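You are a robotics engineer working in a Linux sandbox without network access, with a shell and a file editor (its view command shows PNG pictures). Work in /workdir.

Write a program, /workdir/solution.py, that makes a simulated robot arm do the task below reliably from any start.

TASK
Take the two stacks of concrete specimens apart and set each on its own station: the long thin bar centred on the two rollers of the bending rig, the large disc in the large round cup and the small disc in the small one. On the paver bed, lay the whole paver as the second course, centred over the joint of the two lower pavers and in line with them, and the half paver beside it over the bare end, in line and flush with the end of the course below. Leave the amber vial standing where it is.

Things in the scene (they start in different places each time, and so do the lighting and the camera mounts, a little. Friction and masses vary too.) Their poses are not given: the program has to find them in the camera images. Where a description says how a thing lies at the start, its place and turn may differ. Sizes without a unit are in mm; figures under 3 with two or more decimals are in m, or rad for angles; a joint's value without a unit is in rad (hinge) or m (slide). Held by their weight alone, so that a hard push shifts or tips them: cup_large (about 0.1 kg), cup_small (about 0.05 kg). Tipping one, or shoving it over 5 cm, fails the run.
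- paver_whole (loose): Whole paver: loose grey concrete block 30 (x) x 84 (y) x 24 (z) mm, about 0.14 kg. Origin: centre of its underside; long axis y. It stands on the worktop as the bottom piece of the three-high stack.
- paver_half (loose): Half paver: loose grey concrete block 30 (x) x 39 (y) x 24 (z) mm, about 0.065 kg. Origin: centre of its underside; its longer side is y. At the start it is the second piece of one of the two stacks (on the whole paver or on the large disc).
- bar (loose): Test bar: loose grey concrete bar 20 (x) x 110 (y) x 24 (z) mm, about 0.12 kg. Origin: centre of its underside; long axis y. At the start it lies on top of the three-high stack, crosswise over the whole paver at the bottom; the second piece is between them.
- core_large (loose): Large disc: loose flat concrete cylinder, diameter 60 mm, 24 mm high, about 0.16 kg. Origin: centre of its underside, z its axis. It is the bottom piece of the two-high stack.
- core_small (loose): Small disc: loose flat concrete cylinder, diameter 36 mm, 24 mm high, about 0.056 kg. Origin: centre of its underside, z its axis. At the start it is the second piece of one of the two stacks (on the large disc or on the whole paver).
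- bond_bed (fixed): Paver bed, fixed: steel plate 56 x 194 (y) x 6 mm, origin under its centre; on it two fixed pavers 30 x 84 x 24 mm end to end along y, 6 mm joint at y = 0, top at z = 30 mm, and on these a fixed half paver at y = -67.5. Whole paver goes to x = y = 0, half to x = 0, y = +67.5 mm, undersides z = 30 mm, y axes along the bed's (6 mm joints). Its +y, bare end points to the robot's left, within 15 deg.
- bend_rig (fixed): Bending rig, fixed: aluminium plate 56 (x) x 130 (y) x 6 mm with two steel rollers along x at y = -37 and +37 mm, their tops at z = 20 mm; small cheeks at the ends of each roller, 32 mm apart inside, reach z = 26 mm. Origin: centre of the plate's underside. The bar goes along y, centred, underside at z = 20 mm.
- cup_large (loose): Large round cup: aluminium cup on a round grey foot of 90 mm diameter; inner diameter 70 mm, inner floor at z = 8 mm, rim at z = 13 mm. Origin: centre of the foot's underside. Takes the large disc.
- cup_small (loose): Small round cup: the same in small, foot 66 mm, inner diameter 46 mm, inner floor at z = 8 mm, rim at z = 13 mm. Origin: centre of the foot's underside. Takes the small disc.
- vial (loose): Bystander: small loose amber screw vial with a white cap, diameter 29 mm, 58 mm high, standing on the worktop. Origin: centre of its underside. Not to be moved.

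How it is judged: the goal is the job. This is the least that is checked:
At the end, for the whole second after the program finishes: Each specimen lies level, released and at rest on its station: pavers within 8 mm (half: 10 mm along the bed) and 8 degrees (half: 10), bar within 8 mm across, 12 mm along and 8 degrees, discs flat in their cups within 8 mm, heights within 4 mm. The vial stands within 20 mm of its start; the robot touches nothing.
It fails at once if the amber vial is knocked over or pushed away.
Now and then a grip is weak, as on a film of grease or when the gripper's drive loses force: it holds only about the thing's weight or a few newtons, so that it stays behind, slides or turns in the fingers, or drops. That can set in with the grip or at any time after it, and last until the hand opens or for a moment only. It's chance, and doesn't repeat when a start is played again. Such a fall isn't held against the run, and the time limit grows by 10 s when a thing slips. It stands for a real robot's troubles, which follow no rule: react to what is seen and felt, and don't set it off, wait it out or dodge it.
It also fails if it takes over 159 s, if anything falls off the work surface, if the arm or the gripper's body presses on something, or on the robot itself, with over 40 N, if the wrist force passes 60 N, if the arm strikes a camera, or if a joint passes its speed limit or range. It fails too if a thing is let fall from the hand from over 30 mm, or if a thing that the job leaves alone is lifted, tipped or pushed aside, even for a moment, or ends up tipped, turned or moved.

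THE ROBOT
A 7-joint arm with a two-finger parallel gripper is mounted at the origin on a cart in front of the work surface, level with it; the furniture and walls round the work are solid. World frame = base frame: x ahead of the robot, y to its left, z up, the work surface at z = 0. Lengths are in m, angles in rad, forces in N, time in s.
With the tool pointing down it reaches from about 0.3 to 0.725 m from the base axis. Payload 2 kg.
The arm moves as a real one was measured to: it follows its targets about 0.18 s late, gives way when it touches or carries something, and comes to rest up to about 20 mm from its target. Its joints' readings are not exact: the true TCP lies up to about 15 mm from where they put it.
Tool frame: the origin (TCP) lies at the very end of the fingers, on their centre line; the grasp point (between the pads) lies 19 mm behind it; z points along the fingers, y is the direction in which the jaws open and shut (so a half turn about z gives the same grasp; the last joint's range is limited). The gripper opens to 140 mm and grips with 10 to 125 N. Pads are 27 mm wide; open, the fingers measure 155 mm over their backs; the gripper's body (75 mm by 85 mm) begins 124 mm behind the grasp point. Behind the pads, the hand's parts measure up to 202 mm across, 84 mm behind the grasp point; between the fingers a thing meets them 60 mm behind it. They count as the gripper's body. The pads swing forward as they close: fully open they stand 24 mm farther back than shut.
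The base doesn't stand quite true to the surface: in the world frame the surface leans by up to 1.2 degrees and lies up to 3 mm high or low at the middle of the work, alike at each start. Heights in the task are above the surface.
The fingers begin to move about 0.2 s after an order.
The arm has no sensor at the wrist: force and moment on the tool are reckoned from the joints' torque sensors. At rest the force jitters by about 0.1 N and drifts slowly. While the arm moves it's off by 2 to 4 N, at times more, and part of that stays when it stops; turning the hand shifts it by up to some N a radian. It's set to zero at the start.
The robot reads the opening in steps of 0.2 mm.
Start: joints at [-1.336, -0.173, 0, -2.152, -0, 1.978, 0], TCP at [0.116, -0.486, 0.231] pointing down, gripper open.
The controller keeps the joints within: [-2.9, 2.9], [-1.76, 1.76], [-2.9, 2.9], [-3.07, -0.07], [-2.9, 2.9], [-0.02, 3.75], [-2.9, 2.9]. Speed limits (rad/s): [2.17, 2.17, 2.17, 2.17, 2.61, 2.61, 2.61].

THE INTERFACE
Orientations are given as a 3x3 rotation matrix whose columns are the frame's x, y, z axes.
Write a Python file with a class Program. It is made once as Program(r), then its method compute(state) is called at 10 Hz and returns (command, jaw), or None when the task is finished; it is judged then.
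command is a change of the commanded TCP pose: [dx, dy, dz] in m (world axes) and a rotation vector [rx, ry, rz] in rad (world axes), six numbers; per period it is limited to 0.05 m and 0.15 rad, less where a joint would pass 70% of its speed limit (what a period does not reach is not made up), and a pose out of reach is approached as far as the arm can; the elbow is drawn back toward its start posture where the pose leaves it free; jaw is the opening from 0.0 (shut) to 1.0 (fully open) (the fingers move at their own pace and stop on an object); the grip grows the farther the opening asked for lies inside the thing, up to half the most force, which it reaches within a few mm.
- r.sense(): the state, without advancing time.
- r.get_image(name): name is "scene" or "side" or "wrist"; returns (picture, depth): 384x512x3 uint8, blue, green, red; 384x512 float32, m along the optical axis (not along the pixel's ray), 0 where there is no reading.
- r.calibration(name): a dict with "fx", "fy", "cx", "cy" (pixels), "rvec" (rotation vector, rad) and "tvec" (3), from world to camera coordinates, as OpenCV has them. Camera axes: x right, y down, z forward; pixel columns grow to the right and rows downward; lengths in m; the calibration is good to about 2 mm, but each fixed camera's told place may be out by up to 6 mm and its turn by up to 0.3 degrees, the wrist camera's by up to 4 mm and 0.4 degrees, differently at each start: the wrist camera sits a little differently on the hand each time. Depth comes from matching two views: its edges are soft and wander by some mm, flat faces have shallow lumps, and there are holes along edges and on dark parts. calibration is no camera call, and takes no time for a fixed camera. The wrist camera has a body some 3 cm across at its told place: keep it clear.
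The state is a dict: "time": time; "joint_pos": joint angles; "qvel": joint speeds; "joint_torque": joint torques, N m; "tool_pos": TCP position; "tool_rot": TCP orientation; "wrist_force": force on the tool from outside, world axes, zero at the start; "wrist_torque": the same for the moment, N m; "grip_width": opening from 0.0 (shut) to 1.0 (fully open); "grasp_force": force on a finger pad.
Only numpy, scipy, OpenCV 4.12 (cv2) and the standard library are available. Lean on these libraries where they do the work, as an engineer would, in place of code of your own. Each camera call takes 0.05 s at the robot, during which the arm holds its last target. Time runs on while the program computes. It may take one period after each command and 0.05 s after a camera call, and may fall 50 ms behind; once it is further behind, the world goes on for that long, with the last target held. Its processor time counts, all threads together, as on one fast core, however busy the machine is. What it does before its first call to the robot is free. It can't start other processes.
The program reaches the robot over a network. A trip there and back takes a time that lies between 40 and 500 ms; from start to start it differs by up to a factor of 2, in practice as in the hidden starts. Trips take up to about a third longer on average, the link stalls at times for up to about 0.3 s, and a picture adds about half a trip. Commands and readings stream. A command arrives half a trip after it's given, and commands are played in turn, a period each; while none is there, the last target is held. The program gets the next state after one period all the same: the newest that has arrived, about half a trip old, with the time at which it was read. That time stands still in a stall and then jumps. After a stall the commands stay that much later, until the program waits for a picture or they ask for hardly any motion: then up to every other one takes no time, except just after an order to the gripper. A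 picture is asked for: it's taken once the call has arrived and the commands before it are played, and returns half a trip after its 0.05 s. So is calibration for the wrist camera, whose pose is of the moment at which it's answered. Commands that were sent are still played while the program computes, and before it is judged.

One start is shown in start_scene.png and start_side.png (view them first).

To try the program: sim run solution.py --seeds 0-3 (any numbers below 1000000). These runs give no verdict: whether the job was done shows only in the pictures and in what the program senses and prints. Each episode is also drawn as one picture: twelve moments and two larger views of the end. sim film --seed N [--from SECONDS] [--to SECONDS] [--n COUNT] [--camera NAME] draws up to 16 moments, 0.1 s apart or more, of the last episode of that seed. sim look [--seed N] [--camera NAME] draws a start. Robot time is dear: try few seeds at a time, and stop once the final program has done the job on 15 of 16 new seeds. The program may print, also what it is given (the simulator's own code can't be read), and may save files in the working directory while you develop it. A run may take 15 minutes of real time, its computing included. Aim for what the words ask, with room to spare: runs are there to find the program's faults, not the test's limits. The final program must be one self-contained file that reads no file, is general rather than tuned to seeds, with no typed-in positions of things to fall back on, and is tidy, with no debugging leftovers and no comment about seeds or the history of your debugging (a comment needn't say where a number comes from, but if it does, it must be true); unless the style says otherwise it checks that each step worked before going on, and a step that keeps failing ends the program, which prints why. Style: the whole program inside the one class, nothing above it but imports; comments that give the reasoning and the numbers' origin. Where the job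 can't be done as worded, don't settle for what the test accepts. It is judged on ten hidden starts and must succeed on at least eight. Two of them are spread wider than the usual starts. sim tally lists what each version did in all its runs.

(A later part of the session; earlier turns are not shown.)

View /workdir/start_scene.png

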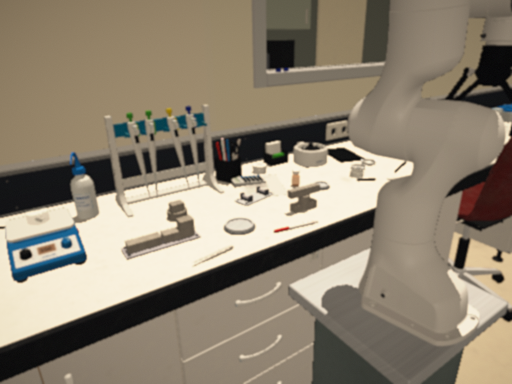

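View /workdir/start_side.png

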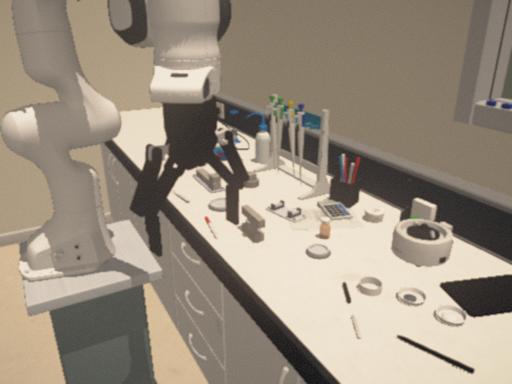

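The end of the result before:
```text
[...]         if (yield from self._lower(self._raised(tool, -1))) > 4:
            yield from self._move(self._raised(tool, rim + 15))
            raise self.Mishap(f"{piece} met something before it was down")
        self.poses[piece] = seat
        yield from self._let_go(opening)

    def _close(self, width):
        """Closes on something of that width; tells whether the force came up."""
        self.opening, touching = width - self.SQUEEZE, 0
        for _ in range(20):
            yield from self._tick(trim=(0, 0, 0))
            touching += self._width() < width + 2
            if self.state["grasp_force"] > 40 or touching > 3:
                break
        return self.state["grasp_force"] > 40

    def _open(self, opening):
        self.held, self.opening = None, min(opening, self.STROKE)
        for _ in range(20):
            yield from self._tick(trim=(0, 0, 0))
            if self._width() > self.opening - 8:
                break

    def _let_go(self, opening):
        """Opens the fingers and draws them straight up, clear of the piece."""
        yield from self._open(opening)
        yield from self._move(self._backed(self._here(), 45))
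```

```bash
cd /workdir; wc solution.py; grep -o 'def [a-z_]*' solution.py | sort | uniq -d; awk 'length>120{print FILENAME": "FNR}' solution.py; sed -n 294,640p solution.py
```

```bash
cd /workdir; sed -n 641,970p solution.py
```

```text
 1232  8515 69621 solution.py
solution.py: 719
    def _seen_heights(self, view):
        if view.height_map is None:
            view.height_map = self._height_map([view])
        return view.height_map

    def _match(self, height_map, name, guess, turns, allowed, blind_cost):
        """Slides a thing's top view, and a bare border round it, over a height map.

        Only heights from the thing's underside to a little above its top count, so what it
        rests on does not matter. Returns the pose and the squared error relative to that of
        an empty patch; unseen cells cost `blind_cost` on that scale."""
        floor, top = self._span(name, guess)
        heights, known = height_map
        reach = np.linalg.norm(self._outline(self.SHAPES[name], guess)[:, :2] - guess[:2, 3], axis=1).max()
        border = 4
        half = int(reach / self.CELL) + border + 1
        x, y = (np.indices((2 * half + 1, 2 * half + 1)) - half) * self.CELL
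        left, upper, wide, high = cv2.boundingRect(allowed.astype(np.uint8))
        part = np.s_[upper:upper + high + 2 * half, left:left + wide + 2 * half]
        seen = np.pad(known, half)[part].astype(np.float32)
        rise = np.clip(np.pad(heights, half)[part] - floor, 0, top - floor + 12).astype(np.float32)
        layers = np.dstack([seen * rise ** 2, seen * rise, seen, 1 - seen])
        barred = ~allowed[upper:upper + high, left:left + wide]
        best = (None, np.inf)
        for turn in turns:
            pose = self._pose((0, 0, guess[2, 3]), self._turn(0, 0, turn) @ guess[:3, :3])
            model = np.maximum(self._from_above(name, pose, x, y) - floor, 0).astype(np.float32)
            mask = self._grow(model > 0, border)
            model = cv2.GaussianBlur(model, (0, 0), 0.8) * mask
            energy = np.sum(model ** 2)
            kernel = np.dstack([mask, -2 * model, model ** 2, mask * blind_cost * energy / mask.sum()])
            cost = cv2.matchTemplate(layers, (kernel / energy).astype(np.float32), cv2.TM_CCORR)
            cost[barred] = np.inf
            row, column = np.unravel_index(cost.argmin(), cost.shape)
            if cost[row, column] < best[1]:
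                pose[:2, 3] = self.MAP_CORNER + self.CELL * np.array([upper + row, left + column])
                best = (pose, cost[row, column])
        return best

    # ------------------------------------------------------------------ wrist pictures

    def _read_camera(self):
        """The wrist camera's optics, and its told pose on the hand."""
        told = self.r.calibration("wrist")
        self.state = self.r.sense()
        self.optics = np.array([[told["fx"], 0, told["cx"]], [0, told["fy"], told["cy"]], [0, 0, 1]])
        rows, columns = np.indices((384, 512))
        pixels = np.stack([columns, rows, np.ones_like(rows)])
        self.rays = np.tensordot(np.linalg.inv(self.optics), pixels, 1).astype(np.float32)
        to_camera = self._pose(1000 * np.ravel(told["tvec"]), self._turn(*np.ravel(told["rvec"])))
        self.mount = np.linalg.inv(to_camera @ self._measured())

    def _project(self, camera, points):
        pixels = self._apply(np.linalg.inv(camera), points) @ self.optics.T
        return (pixels[..., :2] / pixels[..., 2:]).astype(np.float32)

    def _correct_mount(self, pictures):
        """Corrects the camera's told place (up to 4 mm out) from the open fingertips, whose
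        inner front corners are known points of the hand. The fingers are black, so the
        brightest of several pictures shows them against a clean background."""
        grey = np.max([cv2.cvtColor(p, cv2.COLOR_BGR2GRAY) for p in pictures], axis=0).astype(np.float32)
        z, half, front = -self._setback(self.STROKE), self.STROKE / 2, -13.5
        run = np.linspace(-10, 10, 101)  # across an edge, from the background into the finger

        def edge(x, y):
            points = np.dstack(np.broadcast_arrays(x, y, z))
            profile = cv2.remap(grey, self._project(self.mount, points), None, cv2.INTER_LINEAR).mean(axis=0)
            return run[np.argmin(np.gradient(cv2.GaussianBlur(profile, (0, 0), 2).ravel()))]

        corners = []
        for side in (-1, 1):
            inner = half + edge(np.linspace(-4, 4, 9)[:, None], side * (half + run))
            corners.append((front + edge(front + run, side * (inner + np.linspace(2, 5, 7))[:, None]),
                            side * inner, z))
        scale = self.STROKE / (corners[1][1] - corners[0][1])
        place = (front, 0, z) - scale * (np.mean(corners, axis=0) - self.mount[:3, 3])
        if np.linalg.norm(place - self.mount[:3, 3]) < 10:  # more than that is a misreading
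            self.mount[:3, 3] = place
        else:
            self._say("fingertips not seen clearly; using the camera's told place")

    def _snap(self):
        """Takes a picture once the arm is at rest, so that the tool pose belongs to it."""
        for _ in range(3):
            yield from self._rest()
            picture, depth = self.r.get_image("wrist")
            self.state = self.r.sense()
            self.sent.extend([self.sent[-1]] * self.sent.maxlen)
            if np.abs(self.state["qvel"]).max() < 0.06:
                break
        self.free_bias = self.bias.copy()
        return SimpleNamespace(picture=picture, depth=depth * np.float32(1000), tool=self._measured(),
                               opening=self._width())

    def _develop(self, shot):
        """Turns a picture into points in the table frame, with the hand masked out."""
        camera = shot.tool @ self.mount
        local = (self.rays * shot.depth).reshape(3, -1)

        def points_in(frame):
            frame = frame.astype(np.float32)
            return (frame[:3, :3] @ local + frame[:3, 3:]).T.reshape(*shot.depth.shape, 3)

        # The pads are drawn from their size; the linkage behind them is whatever is that near.
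        back = self._setback(shot.opening)
        hand = ((shot.depth > 0) & (points_in(self.mount)[..., 2] < -back - 40)).astype(np.uint8)
        hand = cv2.morphologyEx(hand, cv2.MORPH_CLOSE, np.ones((9, 9)))
        for side in (-1, 1):
            pad = [("box", (0, side * (shot.opening / 2 + 4), -back - 35), (27, 8, 70))]
            pixels = self._project(self.mount, self._outline(pad, np.eye(4)))
            cv2.fillConvexPoly(hand, cv2.convexHull(np.rint(pixels).astype(np.int32)), 1)
        valid = (shot.depth > 0) & ~self._grow(hand > 0, 4)

        # The worktop is the plane that holds most points: fit, trim and fit again.
        sample = points_in(camera)[::4, ::4][valid[::4, ::4]].astype(float)
        sample = sample[(sample[:, 0] > self.FRONT_EDGE) & (np.abs(sample[:, 2]) < 45)]
        if len(sample) < 300:
            raise self.Failure("the wrist camera does not see the worktop")
        design = np.c_[sample[:, :2] - shot.tool[:2, 3], np.ones(len(sample))]
        plane = np.array([0, 0, np.median(sample[:, 2])])
        for band in (15, 8, 5, 3, 2, 2):
            near = np.abs(sample[:, 2] - design @ plane) < band
            plane = np.linalg.lstsq(design[near], sample[near, 2], rcond=None)[0]
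        level = (self._pose((*shot.tool[:2, 3], 0), self._swing((-plane[0], -plane[1], 1), (0, 0, 1)))
                 @ self._pose((*-shot.tool[:2, 3], -plane[2])))
        self.levels.append((shot.tool[:2, 3], level))
        return SimpleNamespace(depth=shot.depth, valid=valid, points=points_in(level @ camera),
                               camera=level @ camera, tool=level @ shot.tool, height_map=None)

    def _look(self):
        return self._develop((yield from self._snap()))

    def _fit(self, view, name, guess, freedoms, beside, load=()):
        """Moves a thing until its rendered depth agrees with the picture's.

        `freedoms` picks from shifts along (0-2) and turns about (3-5) its own axes. `beside`
        maps the other things to draw to their poses; `load` is a shape that moves along. Anything
        below the thing's underside is flattened to that height. Returns the pose, and the
        misfit: the pixels left unexplained, as a share of those that show the thing."""
        shape = self.SHAPES[name] + list(load)
        pixels = self._project(view.camera, self._outline(shape, guess))
        low = np.maximum(pixels.min(axis=0) - 12, 0).astype(int)
        high = np.maximum(pixels.max(axis=0) + 13, 0).astype(int)
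        part = np.s_[low[1]:high[1], low[0]:high[0]]
        if view.valid[part].sum() < 100:
            return guess, np.inf
        eye = view.camera[:3, 3]
        rays = np.tensordot(view.camera[:3, :3].astype(np.float32), self.rays[(slice(None),) + part], 1)
        descent = np.maximum(-rays[2], 0.05)  # a slanted camera may look above the horizon
        background = np.float32(eye[2]) / descent
        for other, pose in beside.items():
            if np.linalg.norm(pose[:2, 3] - guess[:2, 3]) < 180:
                background = np.minimum(background, self._cast(self.SHAPES[other], pose, eye, rays))
        body = self._cast(shape, guess, eye, rays) < background
        used = self._grow(body, 7) & view.valid[part]
        seen = np.sum(body & used)
        if seen < max(100, 0.15 * body.sum()):
            return guess, np.inf
        floor = np.float32(eye[2] - max(self._span(name, guess)[0], 0)) / descent[used]
        measured = np.minimum(view.depth[part][used], floor)
        # Depth is good to about 0.9 mm on a face; on an edge it wanders by part of a pixel too.
        depth = np.where(view.depth[part] > 0, view.depth[part], cv2.medianBlur(view.depth[part], 3))
        steepness = cv2.morphologyEx(depth, cv2.MORPH_GRADIENT, np.ones((3, 3)))[used] / 2
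        noise = np.hypot(0.9, 0.5 * np.clip(steepness - 1.5, 0, 12))
        # Turns are counted in mm at the thing's edge, so that one step size suits all.
        half = np.ptp(self._outline(shape, np.eye(4)), axis=0) / 2
        lever = [max(np.delete(half, axis)) for axis in range(3)]

        def moved(values):
            change = np.zeros(6)
            change[list(freedoms)] = values
            return guess @ self._pose(change[:3], self._turn(*change[3:] / lever))

        def errors(values):
            depth = np.minimum(self._cast(shape, moved(values), eye, rays), background)
            depth = cv2.GaussianBlur(depth, (7, 7), 1.1)  # as soft as the camera's edges
            return (np.minimum(depth[used], floor) - measured).astype(float) / noise

        def slopes(values):  # steps of about a pixel, as finer ones would change no pixel
            steps = 0.8 * np.eye(len(values))
            return np.stack([errors(values + s) - errors(values - s) for s in steps], axis=1) / 1.6

        result = least_squares(errors, np.zeros(len(freedoms)), slopes, loss="soft_l1", f_scale=1.5,
                               x_scale=3.0, ftol=5e-3, max_nfev=8)
        return moved(result.x), np.sum(np.abs(result.fun) > 4) / seen

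    def _others(self, *left_out):
        return {name: pose for name, pose in self.poses.items() if name not in left_out}

    def _measure(self, view, name, guess, without=None, riders=(), turns=(0,), radius=24):
        """Pose and misfit of a thing expected within `radius` of a guess (the default covers
        the disagreement between a far view and a near one). `riders` are pieces set on it."""
        x, y = self._grid()
        near = np.hypot(x - guess[0, 3], y - guess[1, 3]) < radius
        pose, _ = self._match(self._seen_heights(view), name, guess, turns, near, blind_cost=0.1)
        beside = self._others(name, without, *riders)
        if name in self.GOALS:
            return self._fit_piece(view, name, pose, beside)
        load = [(kind, (np.linalg.inv(guess) @ self.poses[piece])[:3, 3], size)
                for piece in riders for kind, _, size in self.SHAPES[piece]]
        return self._fit(view, name, pose, (0, 1) if self._is_round(name) else (0, 1, 5), beside, load)

    def _fit_piece(self, view, piece, guess, beside):
        """Fits a loose piece. A slope of under 2 mm across it is the depth's noise."""
        pose, misfit = self._fit(view, piece, guess, range(5 if self._is_round(piece) else 6), beside)
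        if np.max(np.abs(pose[2, :2]) * self._size(piece)[:2]) < 2:
            pose[:3, :3] = self._swing(pose[:3, 2], (0, 0, np.sign(pose[2, 2]))) @ pose[:3, :3]
        return pose, misfit

    def _remeasure(self, view, name, without=None):
        """Updates a known thing's pose, and that of the pieces set on it. Tells whether it was
        seen. The second, wider search is for a cup that a falling piece has shifted."""
        old = self.poses[name]
        riders = [piece for piece, goal in self.GOALS.items() if goal[0] == name and piece not in self.unsettled]
        for radius in (24, 55):
            pose, misfit = self._measure(view, name, old, without, riders, radius=radius)
            if misfit < self.GOOD_FIT and abs(pose[2, 3] - old[2, 3]) < 4:  # else it is something on top
                for piece in riders:
                    self.poses[piece] = pose @ np.linalg.inv(old) @ self.poses[piece]
                self.poses[name] = pose
                return True
        return False

    def _find_stray(self, view, piece):
        """Looks for a fallen piece among whatever was not there before, nearest first."""
        heights, known = self._seen_heights(view)
        x, y = self._grid()
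        new = known & (heights - self._grow(self._obstacles(piece), 3) > 9) & (np.hypot(x, y) < 780)
        new = cv2.morphologyEx(new.astype(np.uint8), cv2.MORPH_OPEN, np.ones((4, 4)))
        count, labels = cv2.connectedComponents(new)
        blobs = [np.stack([a[labels == i] for a in (x, y, heights)], axis=1) for i in range(1, count)]
        # Even a piece on end shows 400 mm2; less than a third of that is noise.
        blobs = [points for points in blobs if len(points) * self.CELL ** 2 > 130]
        blobs.sort(key=lambda points: np.linalg.norm(points.mean(axis=0) - self.poses[piece][:3, 3]))
        for points in blobs[:4]:
            fits = []
            for guess in self._ways_to_lie(view, piece, points):
                pose, misfit = self._fit_piece(view, piece, guess, self._others(piece))
                if misfit < 4 * self.GOOD_FIT:
                    pose, misfit = self._fit_piece(view, piece, pose, self._others(piece))
                if self._span(piece, pose)[0] > -2.5:  # not sunk into the worktop
                    fits.append((misfit, pose))
                    if misfit < self.GOOD_FIT / 5:
                        break
            misfit, pose = min(fits, key=lambda fit: fit[0], default=(np.inf, None))
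            if misfit < 1.5 * self.GOOD_FIT:  # lenient, as a closer look follows
                return pose
        return None

    def _ways_to_lie(self, view, piece, points):
        """Guesses at the pose of a piece seen as these points: level on each of its faces,
        then, in case it leans on something, with each face along the plane seen best."""
        size, is_round = self._size(piece), self._is_round(piece)
        ways = [(0, 1, 2), (2, 1, 0)] + ([] if is_round else [(0, 2, 1)])
        x, y = self._grid()
        near = np.hypot(x - points[:, 0].mean(), y - points[:, 1].mean()) < size.max() / 3 + 8
        top = np.percentile(points[:, 2], 90)

        def axes(way):  # puts the piece's axes way[0], way[1] and way[2] along x, y and z
            rotation = np.eye(3)[list(way)]
            rotation[0] *= np.linalg.det(rotation)
            return rotation

        for way in ways:
            if top - size[way[2]] > -5:
                guess = self._pose((0, 0, max(top - size[way[2]], 0) + size[way[2]] / 2), axes(way))
                yield self._match(self._seen_heights(view), piece, guess, self.ANY_TURN, near, blind_cost=0.3)[0]
        face, on_face = self._top_face(points)
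        centre, sides, angle = cv2.minAreaRect(self._apply(np.linalg.inv(face), on_face)[:, :2].astype(np.float32))
        face = face @ self._pose((*centre, 0), self._turn(0, 0, np.radians(angle)))
        for way in ways:
            if (size[way[0]] > size[way[1]]) != (sides[0] > sides[1]):
                way = (way[1], way[0], way[2])
            yield face @ self._pose((0, 0, -size[way[2]] / 2), axes(way))

    def _top_face(self, points):
        """The upward plane that holds most of the points (RANSAC), and those points."""
        trios = points[np.random.default_rng(0).integers(len(points), size=(200, 3))]
        normals = np.cross(trios[:, 1] - trios[:, 0], trios[:, 2] - trios[:, 0])
        normals /= np.linalg.norm(normals, axis=1, keepdims=True) + 1e-9
        inside = np.abs(normals @ points.T - np.sum(normals * trios[:, 0], axis=1)[:, None]) < 2
        top = points[inside[np.argmax(inside.sum(axis=1) * (np.abs(normals[:, 2]) > 0.6))]]
        normal = np.linalg.svd(top - top.mean(axis=0), full_matrices=False)[2][2]
        return self._pose(top.mean(axis=0), self._swing((0, 0, 1), normal * np.sign(normal[2]))), top

    # ------------------------------------------------------------------ the arm

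    def _measured(self):
        return self._pose(1000 * np.asarray(self.state["tool_pos"]), self.state["tool_rot"])

    def _width(self):
        return self.STROKE * self.state["grip_width"]

    @staticmethod
    def _setback(opening):
        """How far the fingertips stand behind the TCP: they swing on an arc, which a 100 mm
        link makes 24 mm deep at full opening, as the task has it."""
        return 100 - np.sqrt(100 ** 2 - (opening / 2 - 5) ** 2)

    def _kinematics(self, joints):
        """The tool's pose and Jacobian (in m and rad, which weighs shifts and turns alike)."""
        pose, frames = np.eye(4), []
        for (a, d, twist), angle in zip(self.LINKS, joints):
            c, s, ct, st = np.cos(angle), np.sin(angle), 1 - abs(twist), twist
            pose = pose @ [[c, -s, 0, a], [s * ct, c * ct, -st, -st * d], [s * st, c * st, ct, ct * d], [0, 0, 0, 1]]
            frames.append(pose)
        axes, origins = np.array(frames)[:, :3, 2], np.array(frames)[:, :3, 3]
        return pose, np.c_[np.cross(axes, pose[:3, 3] - origins) / 1000, axes].T

    def _joint_path(self, start, end, bulge=0.0):
        """Foresees the joints along a path, the elbow drawn upright as the controller draws it.
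        Returns their steepest rates per unit of path, and whether the path can be followed."""
        joints, path, feasible = np.array(self.state["joint_pos"]), [], True
        steps = 10
        for goal in self._curve(start, end, bulge, np.linspace(0, 1, steps + 1)):
            for _ in range(3):
                pose, jacobian = self._kinematics(joints)
                error = np.r_[(goal[:3, 3] - pose[:3, 3]) / 1000, self._rotvec(goal[:3, :3] @ pose[:3, :3].T)]
                inverse = jacobian.T @ np.linalg.inv(jacobian @ jacobian.T + 1e-4 * np.eye(6))
                upright = -0.05 * joints[2] * np.eye(7)[2]
                joints = joints + inverse @ (error - jacobian @ upright) + upright
            inside = (joints > self.JOINT_RANGE[0] + 0.1) & (joints < self.JOINT_RANGE[1] - 0.1)
            feasible &= not path or (inside.all() and np.linalg.norm(error) < 0.005)
            path.append(joints)
        return steps * np.abs(np.diff(path, axis=0)).max(axis=0), feasible

    def _level_at(self, place):
        """The levelling of the nearest picture; the latest one if it is about as near."""
        if not self.levels:
            return np.eye(4)
        distances = [np.linalg.norm(at - place[:2]) for at, _ in self.levels]
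        distances[-1] -= 60
        return self.levels[np.argmin(distances)][1]

    def _to_robot(self, pose):
        return np.linalg.inv(self._level_at(pose[:3, 3])) @ pose

    def _here(self):
        """The arm's present target, in the table frame."""
        return self._level_at(self.target[:3, 3]) @ self.target

    def _tick(self, target=None, trim=(1, 1, 1)):
        """One period: commands the target plus a bias that cancels the arm's standing error.

        The error is the measured pose against the commands of four and five periods ago (the
        measured lag, network included). That lag varies, so the bias is only learnt along
        directions in which the target is slow. `trim` switches learning (horizontal, vertical,
```

```text
        rotation) off, as is needed in contact."""
        if target is not None:
            self.target = target
        self.trail.append(self.target)
        if self.state["time"] > self.last_time:  # in a stall the state is old news
            now, old, older = self._measured(), self.sent[-4], self.sent[-5]
            self.drift = (now[:2, 3] - self.last_place) * 0.1 / (self.state["time"] - self.last_time)
            self.last_time, self.last_place = self.state["time"], now[:2, 3]
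            error = np.r_[(old[:3, 3] + older[:3, 3]) / 2 - now[:3, 3], self._rotvec(old[:3, :3] @ now[:3, :3].T)]
            error[:2] -= 2 * self.drift  # the arm creeps on for a while; pushing more would overshoot
            travel = np.ptp([pose[:3, 3] for pose in self.trail], axis=0)
            turn = np.linalg.norm(self._rotvec(self.trail[0][:3, :3] @ self.target[:3, :3].T))
            slow = 1 / (1 + (np.array([np.hypot(*travel[:2]) / 15, travel[2] / 15, turn / 0.05])) ** 4)
            gain = np.array([0.45, 0.45, 0.2]) * slow * trim * (1, slow[0], slow[0])
            self.bias += np.repeat(gain, (2, 1, 3)) * (error - self.bias)
        last = self.sent[-1]
        shift = self.target[:3, 3] + self.bias[:3] - last[:3, 3]
        turn = self._rotvec(self._turn(*self.bias[3:]) @ self.target[:3, :3] @ last[:3, :3].T)
        shift *= min(1, 45 / (np.linalg.norm(shift) + 1e-9))  # inside the limits per period
        turn *= min(1, 0.145 / (np.linalg.norm(turn) + 1e-9))
        self.sent.append(self._pose(last[:3, 3] + shift, self._turn(*turn) @ last[:3, :3]))
        yield np.r_[shift / 1000, turn], self.opening / self.STROKE
        if self.held and self._width() < self.held.width - 0.7 * self.SQUEEZE and self.state["grasp_force"] < 5:
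            piece, self.held = self.held.piece, None
            self.poses[piece][:2, 3] = self._measured()[:2, 3]
            self._doubt(self.poses[piece])
            raise self.Mishap(f"{piece} slipped out of the fingers")
        # In free motion the reckoned force keeps within 7 N of its running mean and below about 15 N.
        force = np.asarray(self.state["wrist_force"])
        pushed = np.linalg.norm(force - self.mean_force) > 11 or np.linalg.norm(force) > 24
        self.mean_force += 0.07 * (force - self.mean_force)
        self.pushes = self.pushes + 1 if pushed and any(trim) else 0
        if self.pushes == 2:
            yield from self._give_way("the hand ran into something")

    def _give_way(self, reason):
        """Returns to where the hand was still free, dropping the bias learnt in contact."""
        self.bias = self.free_bias.copy()
        retreat = self._backed(self.trail[0], 15)
        for _ in range(8):
            yield from self._tick(retreat, trim=(0, 0, 0))
        raise self.Mishap(reason)

    def _rest(self):
        """Waits out the lag, then until hand and fingers have all but stopped."""
        for period in range(25):
            before, then = self._measured(), self.state["time"]
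            yield from self._tick(trim=(0, 0, 0))
            step, lapse = np.linalg.inv(before) @ self._measured(), self.state["time"] - then
            still = (np.linalg.norm(step[:3, 3]) < 25 * lapse
                     and np.linalg.norm(self._rotvec(step[:3, :3])) < 0.08 * lapse)
            if period >= 2 and still and (self.held or abs(self._width() - self.opening) < 3):
                return

    def _settle(self, tolerance):
        """Holds until the arm is on its target, horizontally to within `tolerance`, and not
        drifting off it. Friction may hold it a little way off; after 2.5 s that has to do."""
        hits = 0
        for _ in range(25):
            yield from self._tick()
            error = self._measured()[:3, 3] - self.target[:3, 3]
            aside = max(np.hypot(*error[:2]), np.hypot(*error[:2] + 3 * self.drift))
            hits = hits + 1 if aside < tolerance and abs(error[2]) < 2.5 else 0
            if hits == 2:
                return
        if np.linalg.norm(error) > 6:
            yield from self._give_way(f"the arm stays {np.linalg.norm(error):.0f} mm from its target")

    @staticmethod
    def _ease(share):
        share = np.clip(share, 0, 1)
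        return share * share * (3 - 2 * share)

    def _duration(self, distance, angle=0.0):
        """Time for an eased move. Means of 260 mm/s and 0.9 rad/s keep the peaks inside the
        limits per period. A piece is carried more slowly, so that it is not thrown if it
        slips, and 1.3 m/s2 adds little to its weight."""
        distance = abs(distance)
        return max(distance / (180 if self.held else 260), np.sqrt(6 * distance / 1300), angle / 0.9, np.sqrt(angle), 1e-3)

    def _curve(self, start, goal, bulge, shares):
        """Poses along a path that bows sideways by `bulge`."""
        chord = goal[:3, 3] - start[:3, 3]
        aside = bulge * np.array([-chord[1], chord[0], 0]) / (np.hypot(*chord[:2]) + 1e-9)
        first, last = self._split(start), self._split(goal)
        return [self._join(start[:3, 3] + s * chord + 4 * s * (1 - s) * aside, first + s * (last - first))
                for s in shares]

    def _move(self, goal, cruise=None, bulge=0.0):
        """Moves to a pose; given a `cruise` height, by rising, crossing and sinking, with the
        corners rounded."""
        start, end = self.target, self._to_robot(goal)
        rise = sink = 0.0
        if cruise is not None:
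            rise, sink = max(cruise - self._here()[2, 3], 0), max(cruise - goal[2, 3], 0)
        lift, drop = ((self._backed(pose, height) - pose)[:3, 3] for pose, height in ((start, rise), (end, sink)))
        start, end = self._pose(lift) @ start, self._pose(drop) @ end
        turn = self._split(end) - self._split(start)
        across = self._duration(np.hypot(np.linalg.norm(end[:3, 3] - start[:3, 3]), 2.5 * bulge), np.linalg.norm(turn))
        # Easing peaks at 1.5 times the mean speed, and commands are cut at 70% of a joint's limit.
        rates, _ = self._joint_path(start, end, bulge)
        across = max(across, min(np.max(1.5 * rates / (0.6 * self.JOINT_SPEED)), 6))
        up, down = self._duration(rise), self._duration(sink)
        sinking = max(0.75 * up + across - 0.25 * down, up)
        times = np.arange(1, np.ceil(10 * max(sinking + down, 0.75 * up + across)) + 1) / 10
        for t, pose in zip(times, self._curve(start, end, bulge, self._ease((times - 0.75 * up) / across))):
            pose[:3, 3] -= lift * (1 - self._ease(t / up)) + drop * self._ease((t - sinking) / down)
            yield from self._tick(pose)

    def _lower(self, goal):
        """Goes slowly straight to a pose, and stops where it meets resistance. Returns how
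        far above the pose it ended."""
        start, end = self.target, self._to_robot(goal)
        periods = int(np.linalg.norm(end[:3, 3] - start[:3, 3]) / 3.5) + 3
        path = self._curve(start, end, 0, self._ease(np.arange(1, periods + 1) / periods))
        force = self.state["wrist_force"][2]
        for period in range(periods + 16):
            yield from self._tick(path[min(period, periods - 1)], trim=(1, period > periods + 2, 0))
            short = self._measured()[2, 3] - end[2, 3]
            if self.state["wrist_force"][2] - force > 8:  # twice the error due to motion
                yield from self._tick(self._raised(end, short), trim=(0, 0, 0))
                break
            if period >= periods and short < 2:
                break
        return short

    # ------------------------------------------------------------------ planning

    def _hand_points(self, opening):
        """Points on the outside of pads, linkage, body and camera, in the tool frame."""
        half, back = opening / 2, self._setback(opening)
        sides = (-1, 1)
        pads = [(x, s * (half + y), -back - z) for x, s, y, z in
                product((-13.5, 0, 13.5), sides, (1, 8), (0, 20, 45))]
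        links = [(x, s * (half + y), -back - 68) for x, s, y in product((-19, 19), sides, (0, 16, 32))]
        body = list(product((-42, 42), (-65, 0, 65), (-143, -180, -244)))
        camera = self.mount[:3, 3] + np.array(list(product((-22, 22), (-22, 22), (18,))))
        return np.vstack([pads, links, body, camera])

    def _clearance(self, obstacles, tool, points):
        """Least height of the hand's points over a height map."""
        points = self._apply(tool, points)
        return np.min(points[:, 2] - obstacles[self._cells(points)])

    def _elbow_room(self, tool, opening):
        """Least distance from hand and wrist to the tall clutter; negative if they overlap."""
        points = self._apply(np.linalg.inv(tool), self.tall)
        points = points[np.hypot(points[:, 0], points[:, 1]) < 160]
        moving = [("box", (0, 0, -95), (40, opening + 66, 60)), ("ring", self.mount[:3, 3], (40, 0, 40))]
        room = np.inf
        for kind, centre, size in self.WRIST + moving:
            at = np.abs(points - centre)
            beyond = at - np.divide(size, 2)
            if kind == "ring":
                beyond[:, :2] = np.hypot(at[:, :1], at[:, 1:2]) - size[0] / 2
            room = np.min(beyond.max(axis=1), initial=room)
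        return room

    def _awkwardness(self, tool):
        """Cost of a tool pose, in mm of clearance: the camera is best turned to the base, away
        from the tall things along the wall, the last joint near its middle, the turn short."""
        yaw = self._split(tool)[2]
        return 0.5 * (abs(yaw) + abs(np.arctan2(tool[1, 3], tool[0, 3]) - yaw)
                      + abs(yaw - self._split(self.target)[2]))

    def _hurdles(self):
        """What the hand passes over, widened by the 12 mm that it may stray on the way."""
        return self._grow(self._obstacles(self.held and self.held.piece), 6)

    def _best(self, options, piece):
        """Picks from (tool pose, gripped width, cost) one that the arm can reach and that
        leaves the hand room, with the wider of two openings if it can. Returns pose, width and
        opening. Lack of room only adds cost, so the search stops at the first dearer option."""
        obstacles = self._grow(self._obstacles(piece), 2)
        rated = [(cost + tightness + self._awkwardness(tool), tool, width, min(width + play, self.STROKE))
                 for tool, width, cost in options for play, tightness in ((28, 0), (14, 2))]
        best, least, by_rotation = None, np.inf, {}
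        for cost, tool, width, opening in sorted(rated, key=lambda entry: entry[0]):
            if cost >= least:
                break
            room = min(self._clearance(obstacles, tool, self._hand_points(w)) for w in (width, opening))
            cost += np.interp(room, (-100, -7, 3), (80, 30, 0))
            if cost >= least:
                continue
            key = tool[:3, :3].tobytes()
            if key not in by_rotation:
                # The hand comes and goes along its axis, so it needs room all along that line.
                room = min(self._elbow_room(self._backed(tool, back), width + 50) for back in (0, 25, 50, 75))
                by_rotation[key] = np.interp(room, (-40, 0, 8, 18), (100, 40, 12, 0))
                # An upright hand at the edge of its reach still gets near; a tilted one goes astray.
                if cost + by_rotation[key] < least and not self._joint_path(self.target, self._to_robot(tool))[1]:
                    by_rotation[key] += 30 if self._lean(tool) < 0.1 else np.inf
            if cost + by_rotation[key] < least:
                best, least = (tool, width, opening), cost + by_rotation[key]
        if best is None:
            raise self.Failure(f"the arm cannot reach a pose that suits {piece}")
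        return best

    def _plan_grip(self, piece):
        """The tool pose, width and opening with which to grip a piece as it lies.

        The plain grip comes from above, across the narrow side; by the wall the wrist leans
        back from the tall clutter. Shifted, shallower and end-to-end grips are for a piece that
        fell next to something. One on its side is gripped aslant, so that a quarter turn about
        the jaws' axis sets it upright: at 45 degrees, or 30 if the wrist cannot bend that far."""
        pose, size = self.poses[piece], self._size(piece)
        centre, up = pose[:3, 3], pose[:3, 2] * (1 if pose[2, 2] > 0 else -1)
        lean, vertical = self._lean(pose), np.array([0.0, 0, 1])
        if not self._is_round(piece):
            axes = [(pose[:3, 0], size[0], 0), (pose[:3, 1], size[1], 15)]
        else:
            level = np.cross(up, vertical) if lean > 0.1 else pose[:3, 0].copy()
            level /= np.linalg.norm(level)
            axes = [(self._turn(*up * a) @ level, size[0], 0) for a in np.arange(12) * np.pi / 12]
        # A disc bound for a cup right by the wall is gripped leaning, to arrive leaning back.
        leaning = self._is_round(piece) and self._by_the_wall(self._seat(piece), 55)
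        options = []
        for (jaw, width, cost), flip in product(axes, (1, -1)):
            if abs(jaw[2]) > 0.7:
                continue
            # Directions from the piece to the wrist, with their costs.
            outs = [(vertical, 20 * leaning)]
            if lean > np.pi / 4:
                aside = up * (1, 1, 0) / np.hypot(*up[:2])
                outs = [(vertical + side * np.tan(slant) * aside, slant_cost) for side in (1, -1)
                        for slant, slant_cost in ((np.pi / 4, 0), (np.pi / 6, 8))]
            else:
                if lean > 0.06:
                    outs = [(up, 0), (up + vertical, 2), (vertical, 4)]
                if leaning:
                    outs += [(up + side * 0.3 * np.cross(jaw, up), 0) for side in (1, -1)]
                if self._by_the_wall(pose):
                    outs += [(vertical - (slope, 0, 0), 35 * slope + 20 * leaning)
                             for slope in (0.07, 0.14, 0.21, 0.3, 0.42)]
            slides = (0, -20, 20) if size[1] > 80 and width == size[0] else (0,)
            shallows = (0,) if lean > np.pi / 4 else (0, 4, 8)
            for (out, out_cost), slide, shallow in product(outs, slides, shallows):
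                out = out / np.linalg.norm(out)
                y = flip * (jaw - out * (jaw @ out))
                y /= np.linalg.norm(y)
                x = np.cross(y, -out)
                corner = min(13.5 * abs(x @ up), 8)  # how much lower a leaning pad's corner hangs
                reach = self._setback(width) + self.THICK / 2 - self.TIP - corner - shallow
                tool = self._pose(centre + slide * pose[:3, 1] - reach * out, np.c_[x, y, -out])
                options.append((tool, width, cost + out_cost + abs(slide) / 4 + shallow + 10 * abs(jaw[2])))
        return self._best(options, piece)

    def _plan_release(self, seats):
        """The seat, of several equivalent ones, at which to let go, and the opening. By the
        wall a piece may be set down on one edge, rolled up to 9 degrees; it then drops flat."""
        to_tool, half_width = np.linalg.inv(self.held.pose), self._size(self.held.piece)[0] / 2
        rolls = np.linspace(-0.16, 0.16, 7) if self._by_the_wall(seats[0]) else (0,)
        # The edge that touches first stays where it belongs.
        edges = [self._pose((np.sign(roll) * half_width, 0, -self.THICK / 2)) for roll in rolls]
        options = [(seat @ edge @ self._pose(rotation=self._turn(0, roll, 0)) @ np.linalg.inv(edge) @ to_tool,
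                    self.held.width, 50 * abs(roll)) for seat in seats for roll, edge in zip(rolls, edges)]
        tool, _, opening = self._best(options, self.held.piece)
        return tool @ self.held.pose, opening

    def _by_the_wall(self, pose, within=125):
        """Whether tall clutter is near; by default, near enough for the upright hand, which is
        100 mm in radius at most, to have to mind it."""
        return np.any(np.linalg.norm(self.tall[:, :2] - pose[:2, 3], axis=1) < within)

    def _spun(self, seat, count):
        return [seat @ self._pose(rotation=self._turn(0, 0, 2 * np.pi * i / count)) for i in range(count)]

    def _free_spot(self):
        """The emptiest place on the worktop at mid-reach, where the hand can tilt any way."""
        x, y = self._grid()
        room = cv2.distanceTransform((self._obstacles(self.held.piece) < 7).astype(np.uint8), cv2.DIST_L2, 3)
        score = np.minimum(room * self.CELL, 120) - 0.03 * np.hypot(x - self.target[0, 3], y - self.target[1, 3])
        score[(x < 380) | (np.abs(np.hypot(x, y) - 490) > 70) | (np.abs(y) > 380)] = -np.inf
        return x.flat[score.argmax()], y.flat[score.argmax()]

    def _travel(self, goal):
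        """Goes to a pose. If the direct way comes near the tall clutter, the hand leaves the
        wall and comes up to it head on, and does its turning 100 mm nearer the base."""
        cruise, bulge, room = self._route(goal)
        if room < 15:
            for end in (self._here(), goal):
                if self._by_the_wall(end):
                    stand_off = self._pose((-100, 0, 0)) @ end
                    stand_off[2, 3] = max(end[2, 3], cruise)
                    yield from self._move(stand_off, *self._route(stand_off)[:2])
            cruise, bulge, _ = self._route(goal)
        yield from self._move(goal, cruise, bulge)

    def _route(self, goal):
        """Height and bow of a path that passes 22 mm over everything, and the room it leaves to
        the tall clutter. A carried piece is kept that low, and is led round the vial, the other
        things and the worktop's edge where it can be, so that a fall does little harm."""
        start, opening = self._here(), max(self.opening, self._width())
        points = self._hand_points(opening)
        distance = np.linalg.norm(goal[:2, 3] - start[:2, 3])
        shares, bulge = np.linspace(0, 1, 8 + int(distance / 15)), 0.0
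        if self.held:
            points = np.vstack([points, self._outline(self.SHAPES[self.held.piece], self.held.pose)])
            x, y = self._grid()
            vial = np.hypot(x - self.poses["vial"][0, 3], y - self.poses["vial"][1, 3])
            risk = (1 + cv2.blur(self._grow(np.clip(self._obstacles(self.held.piece) / 12, 0, 3), 15), (15, 15))
                    + 30 * np.clip(1 - vial / 130, 0, 1) + np.clip((380 - x) / 8, 0, None)
                    + np.clip((np.hypot(x, y) - 650) / 5, 0, None))
            walls = np.zeros(self.MAP_SHAPE, np.uint8)
            walls[self._cells(self.tall)] = 10
            risk += cv2.dilate(walls, np.ones((111, 111)))

            def exposure(bow):
                path = np.array([pose[:2, 3] for pose in self._curve(start, goal, bow, shares)])
                return risk[self._cells(path[1:])] @ np.linalg.norm(np.diff(path, axis=0), axis=1)

            bulge = min(np.linspace(-1, 1, 9) * min(0.5 * distance, 160), key=exposure)
        hurdles = self._hurdles()
        cruise = max(pose[2, 3] + 22 - self._clearance(hurdles, pose, points)
                     for pose in self._curve(start, goal, bulge, shares))
        ends = [self._backed(end, max(cruise - end[2, 3], 0)) for end in (start, goal)]
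        return cruise, bulge, min(self._elbow_room(pose, opening) for pose in self._curve(*ends, bulge, shares))

    # ------------------------------------------------------------------ the job

    def _job(self):
        self._read_camera()
        self.target = self._measured()
        self.last_place = self.target[:2, 3]
        self.sent = deque([self.target] * 5, maxlen=5)
        self.trail = deque([self.target] * 8, maxlen=8)
        self.unsettled = set(self.GOALS)
        shots = []
        for place in self.SURVEY:
            yield from self._move(self._pose(place, self.DOWN))
```

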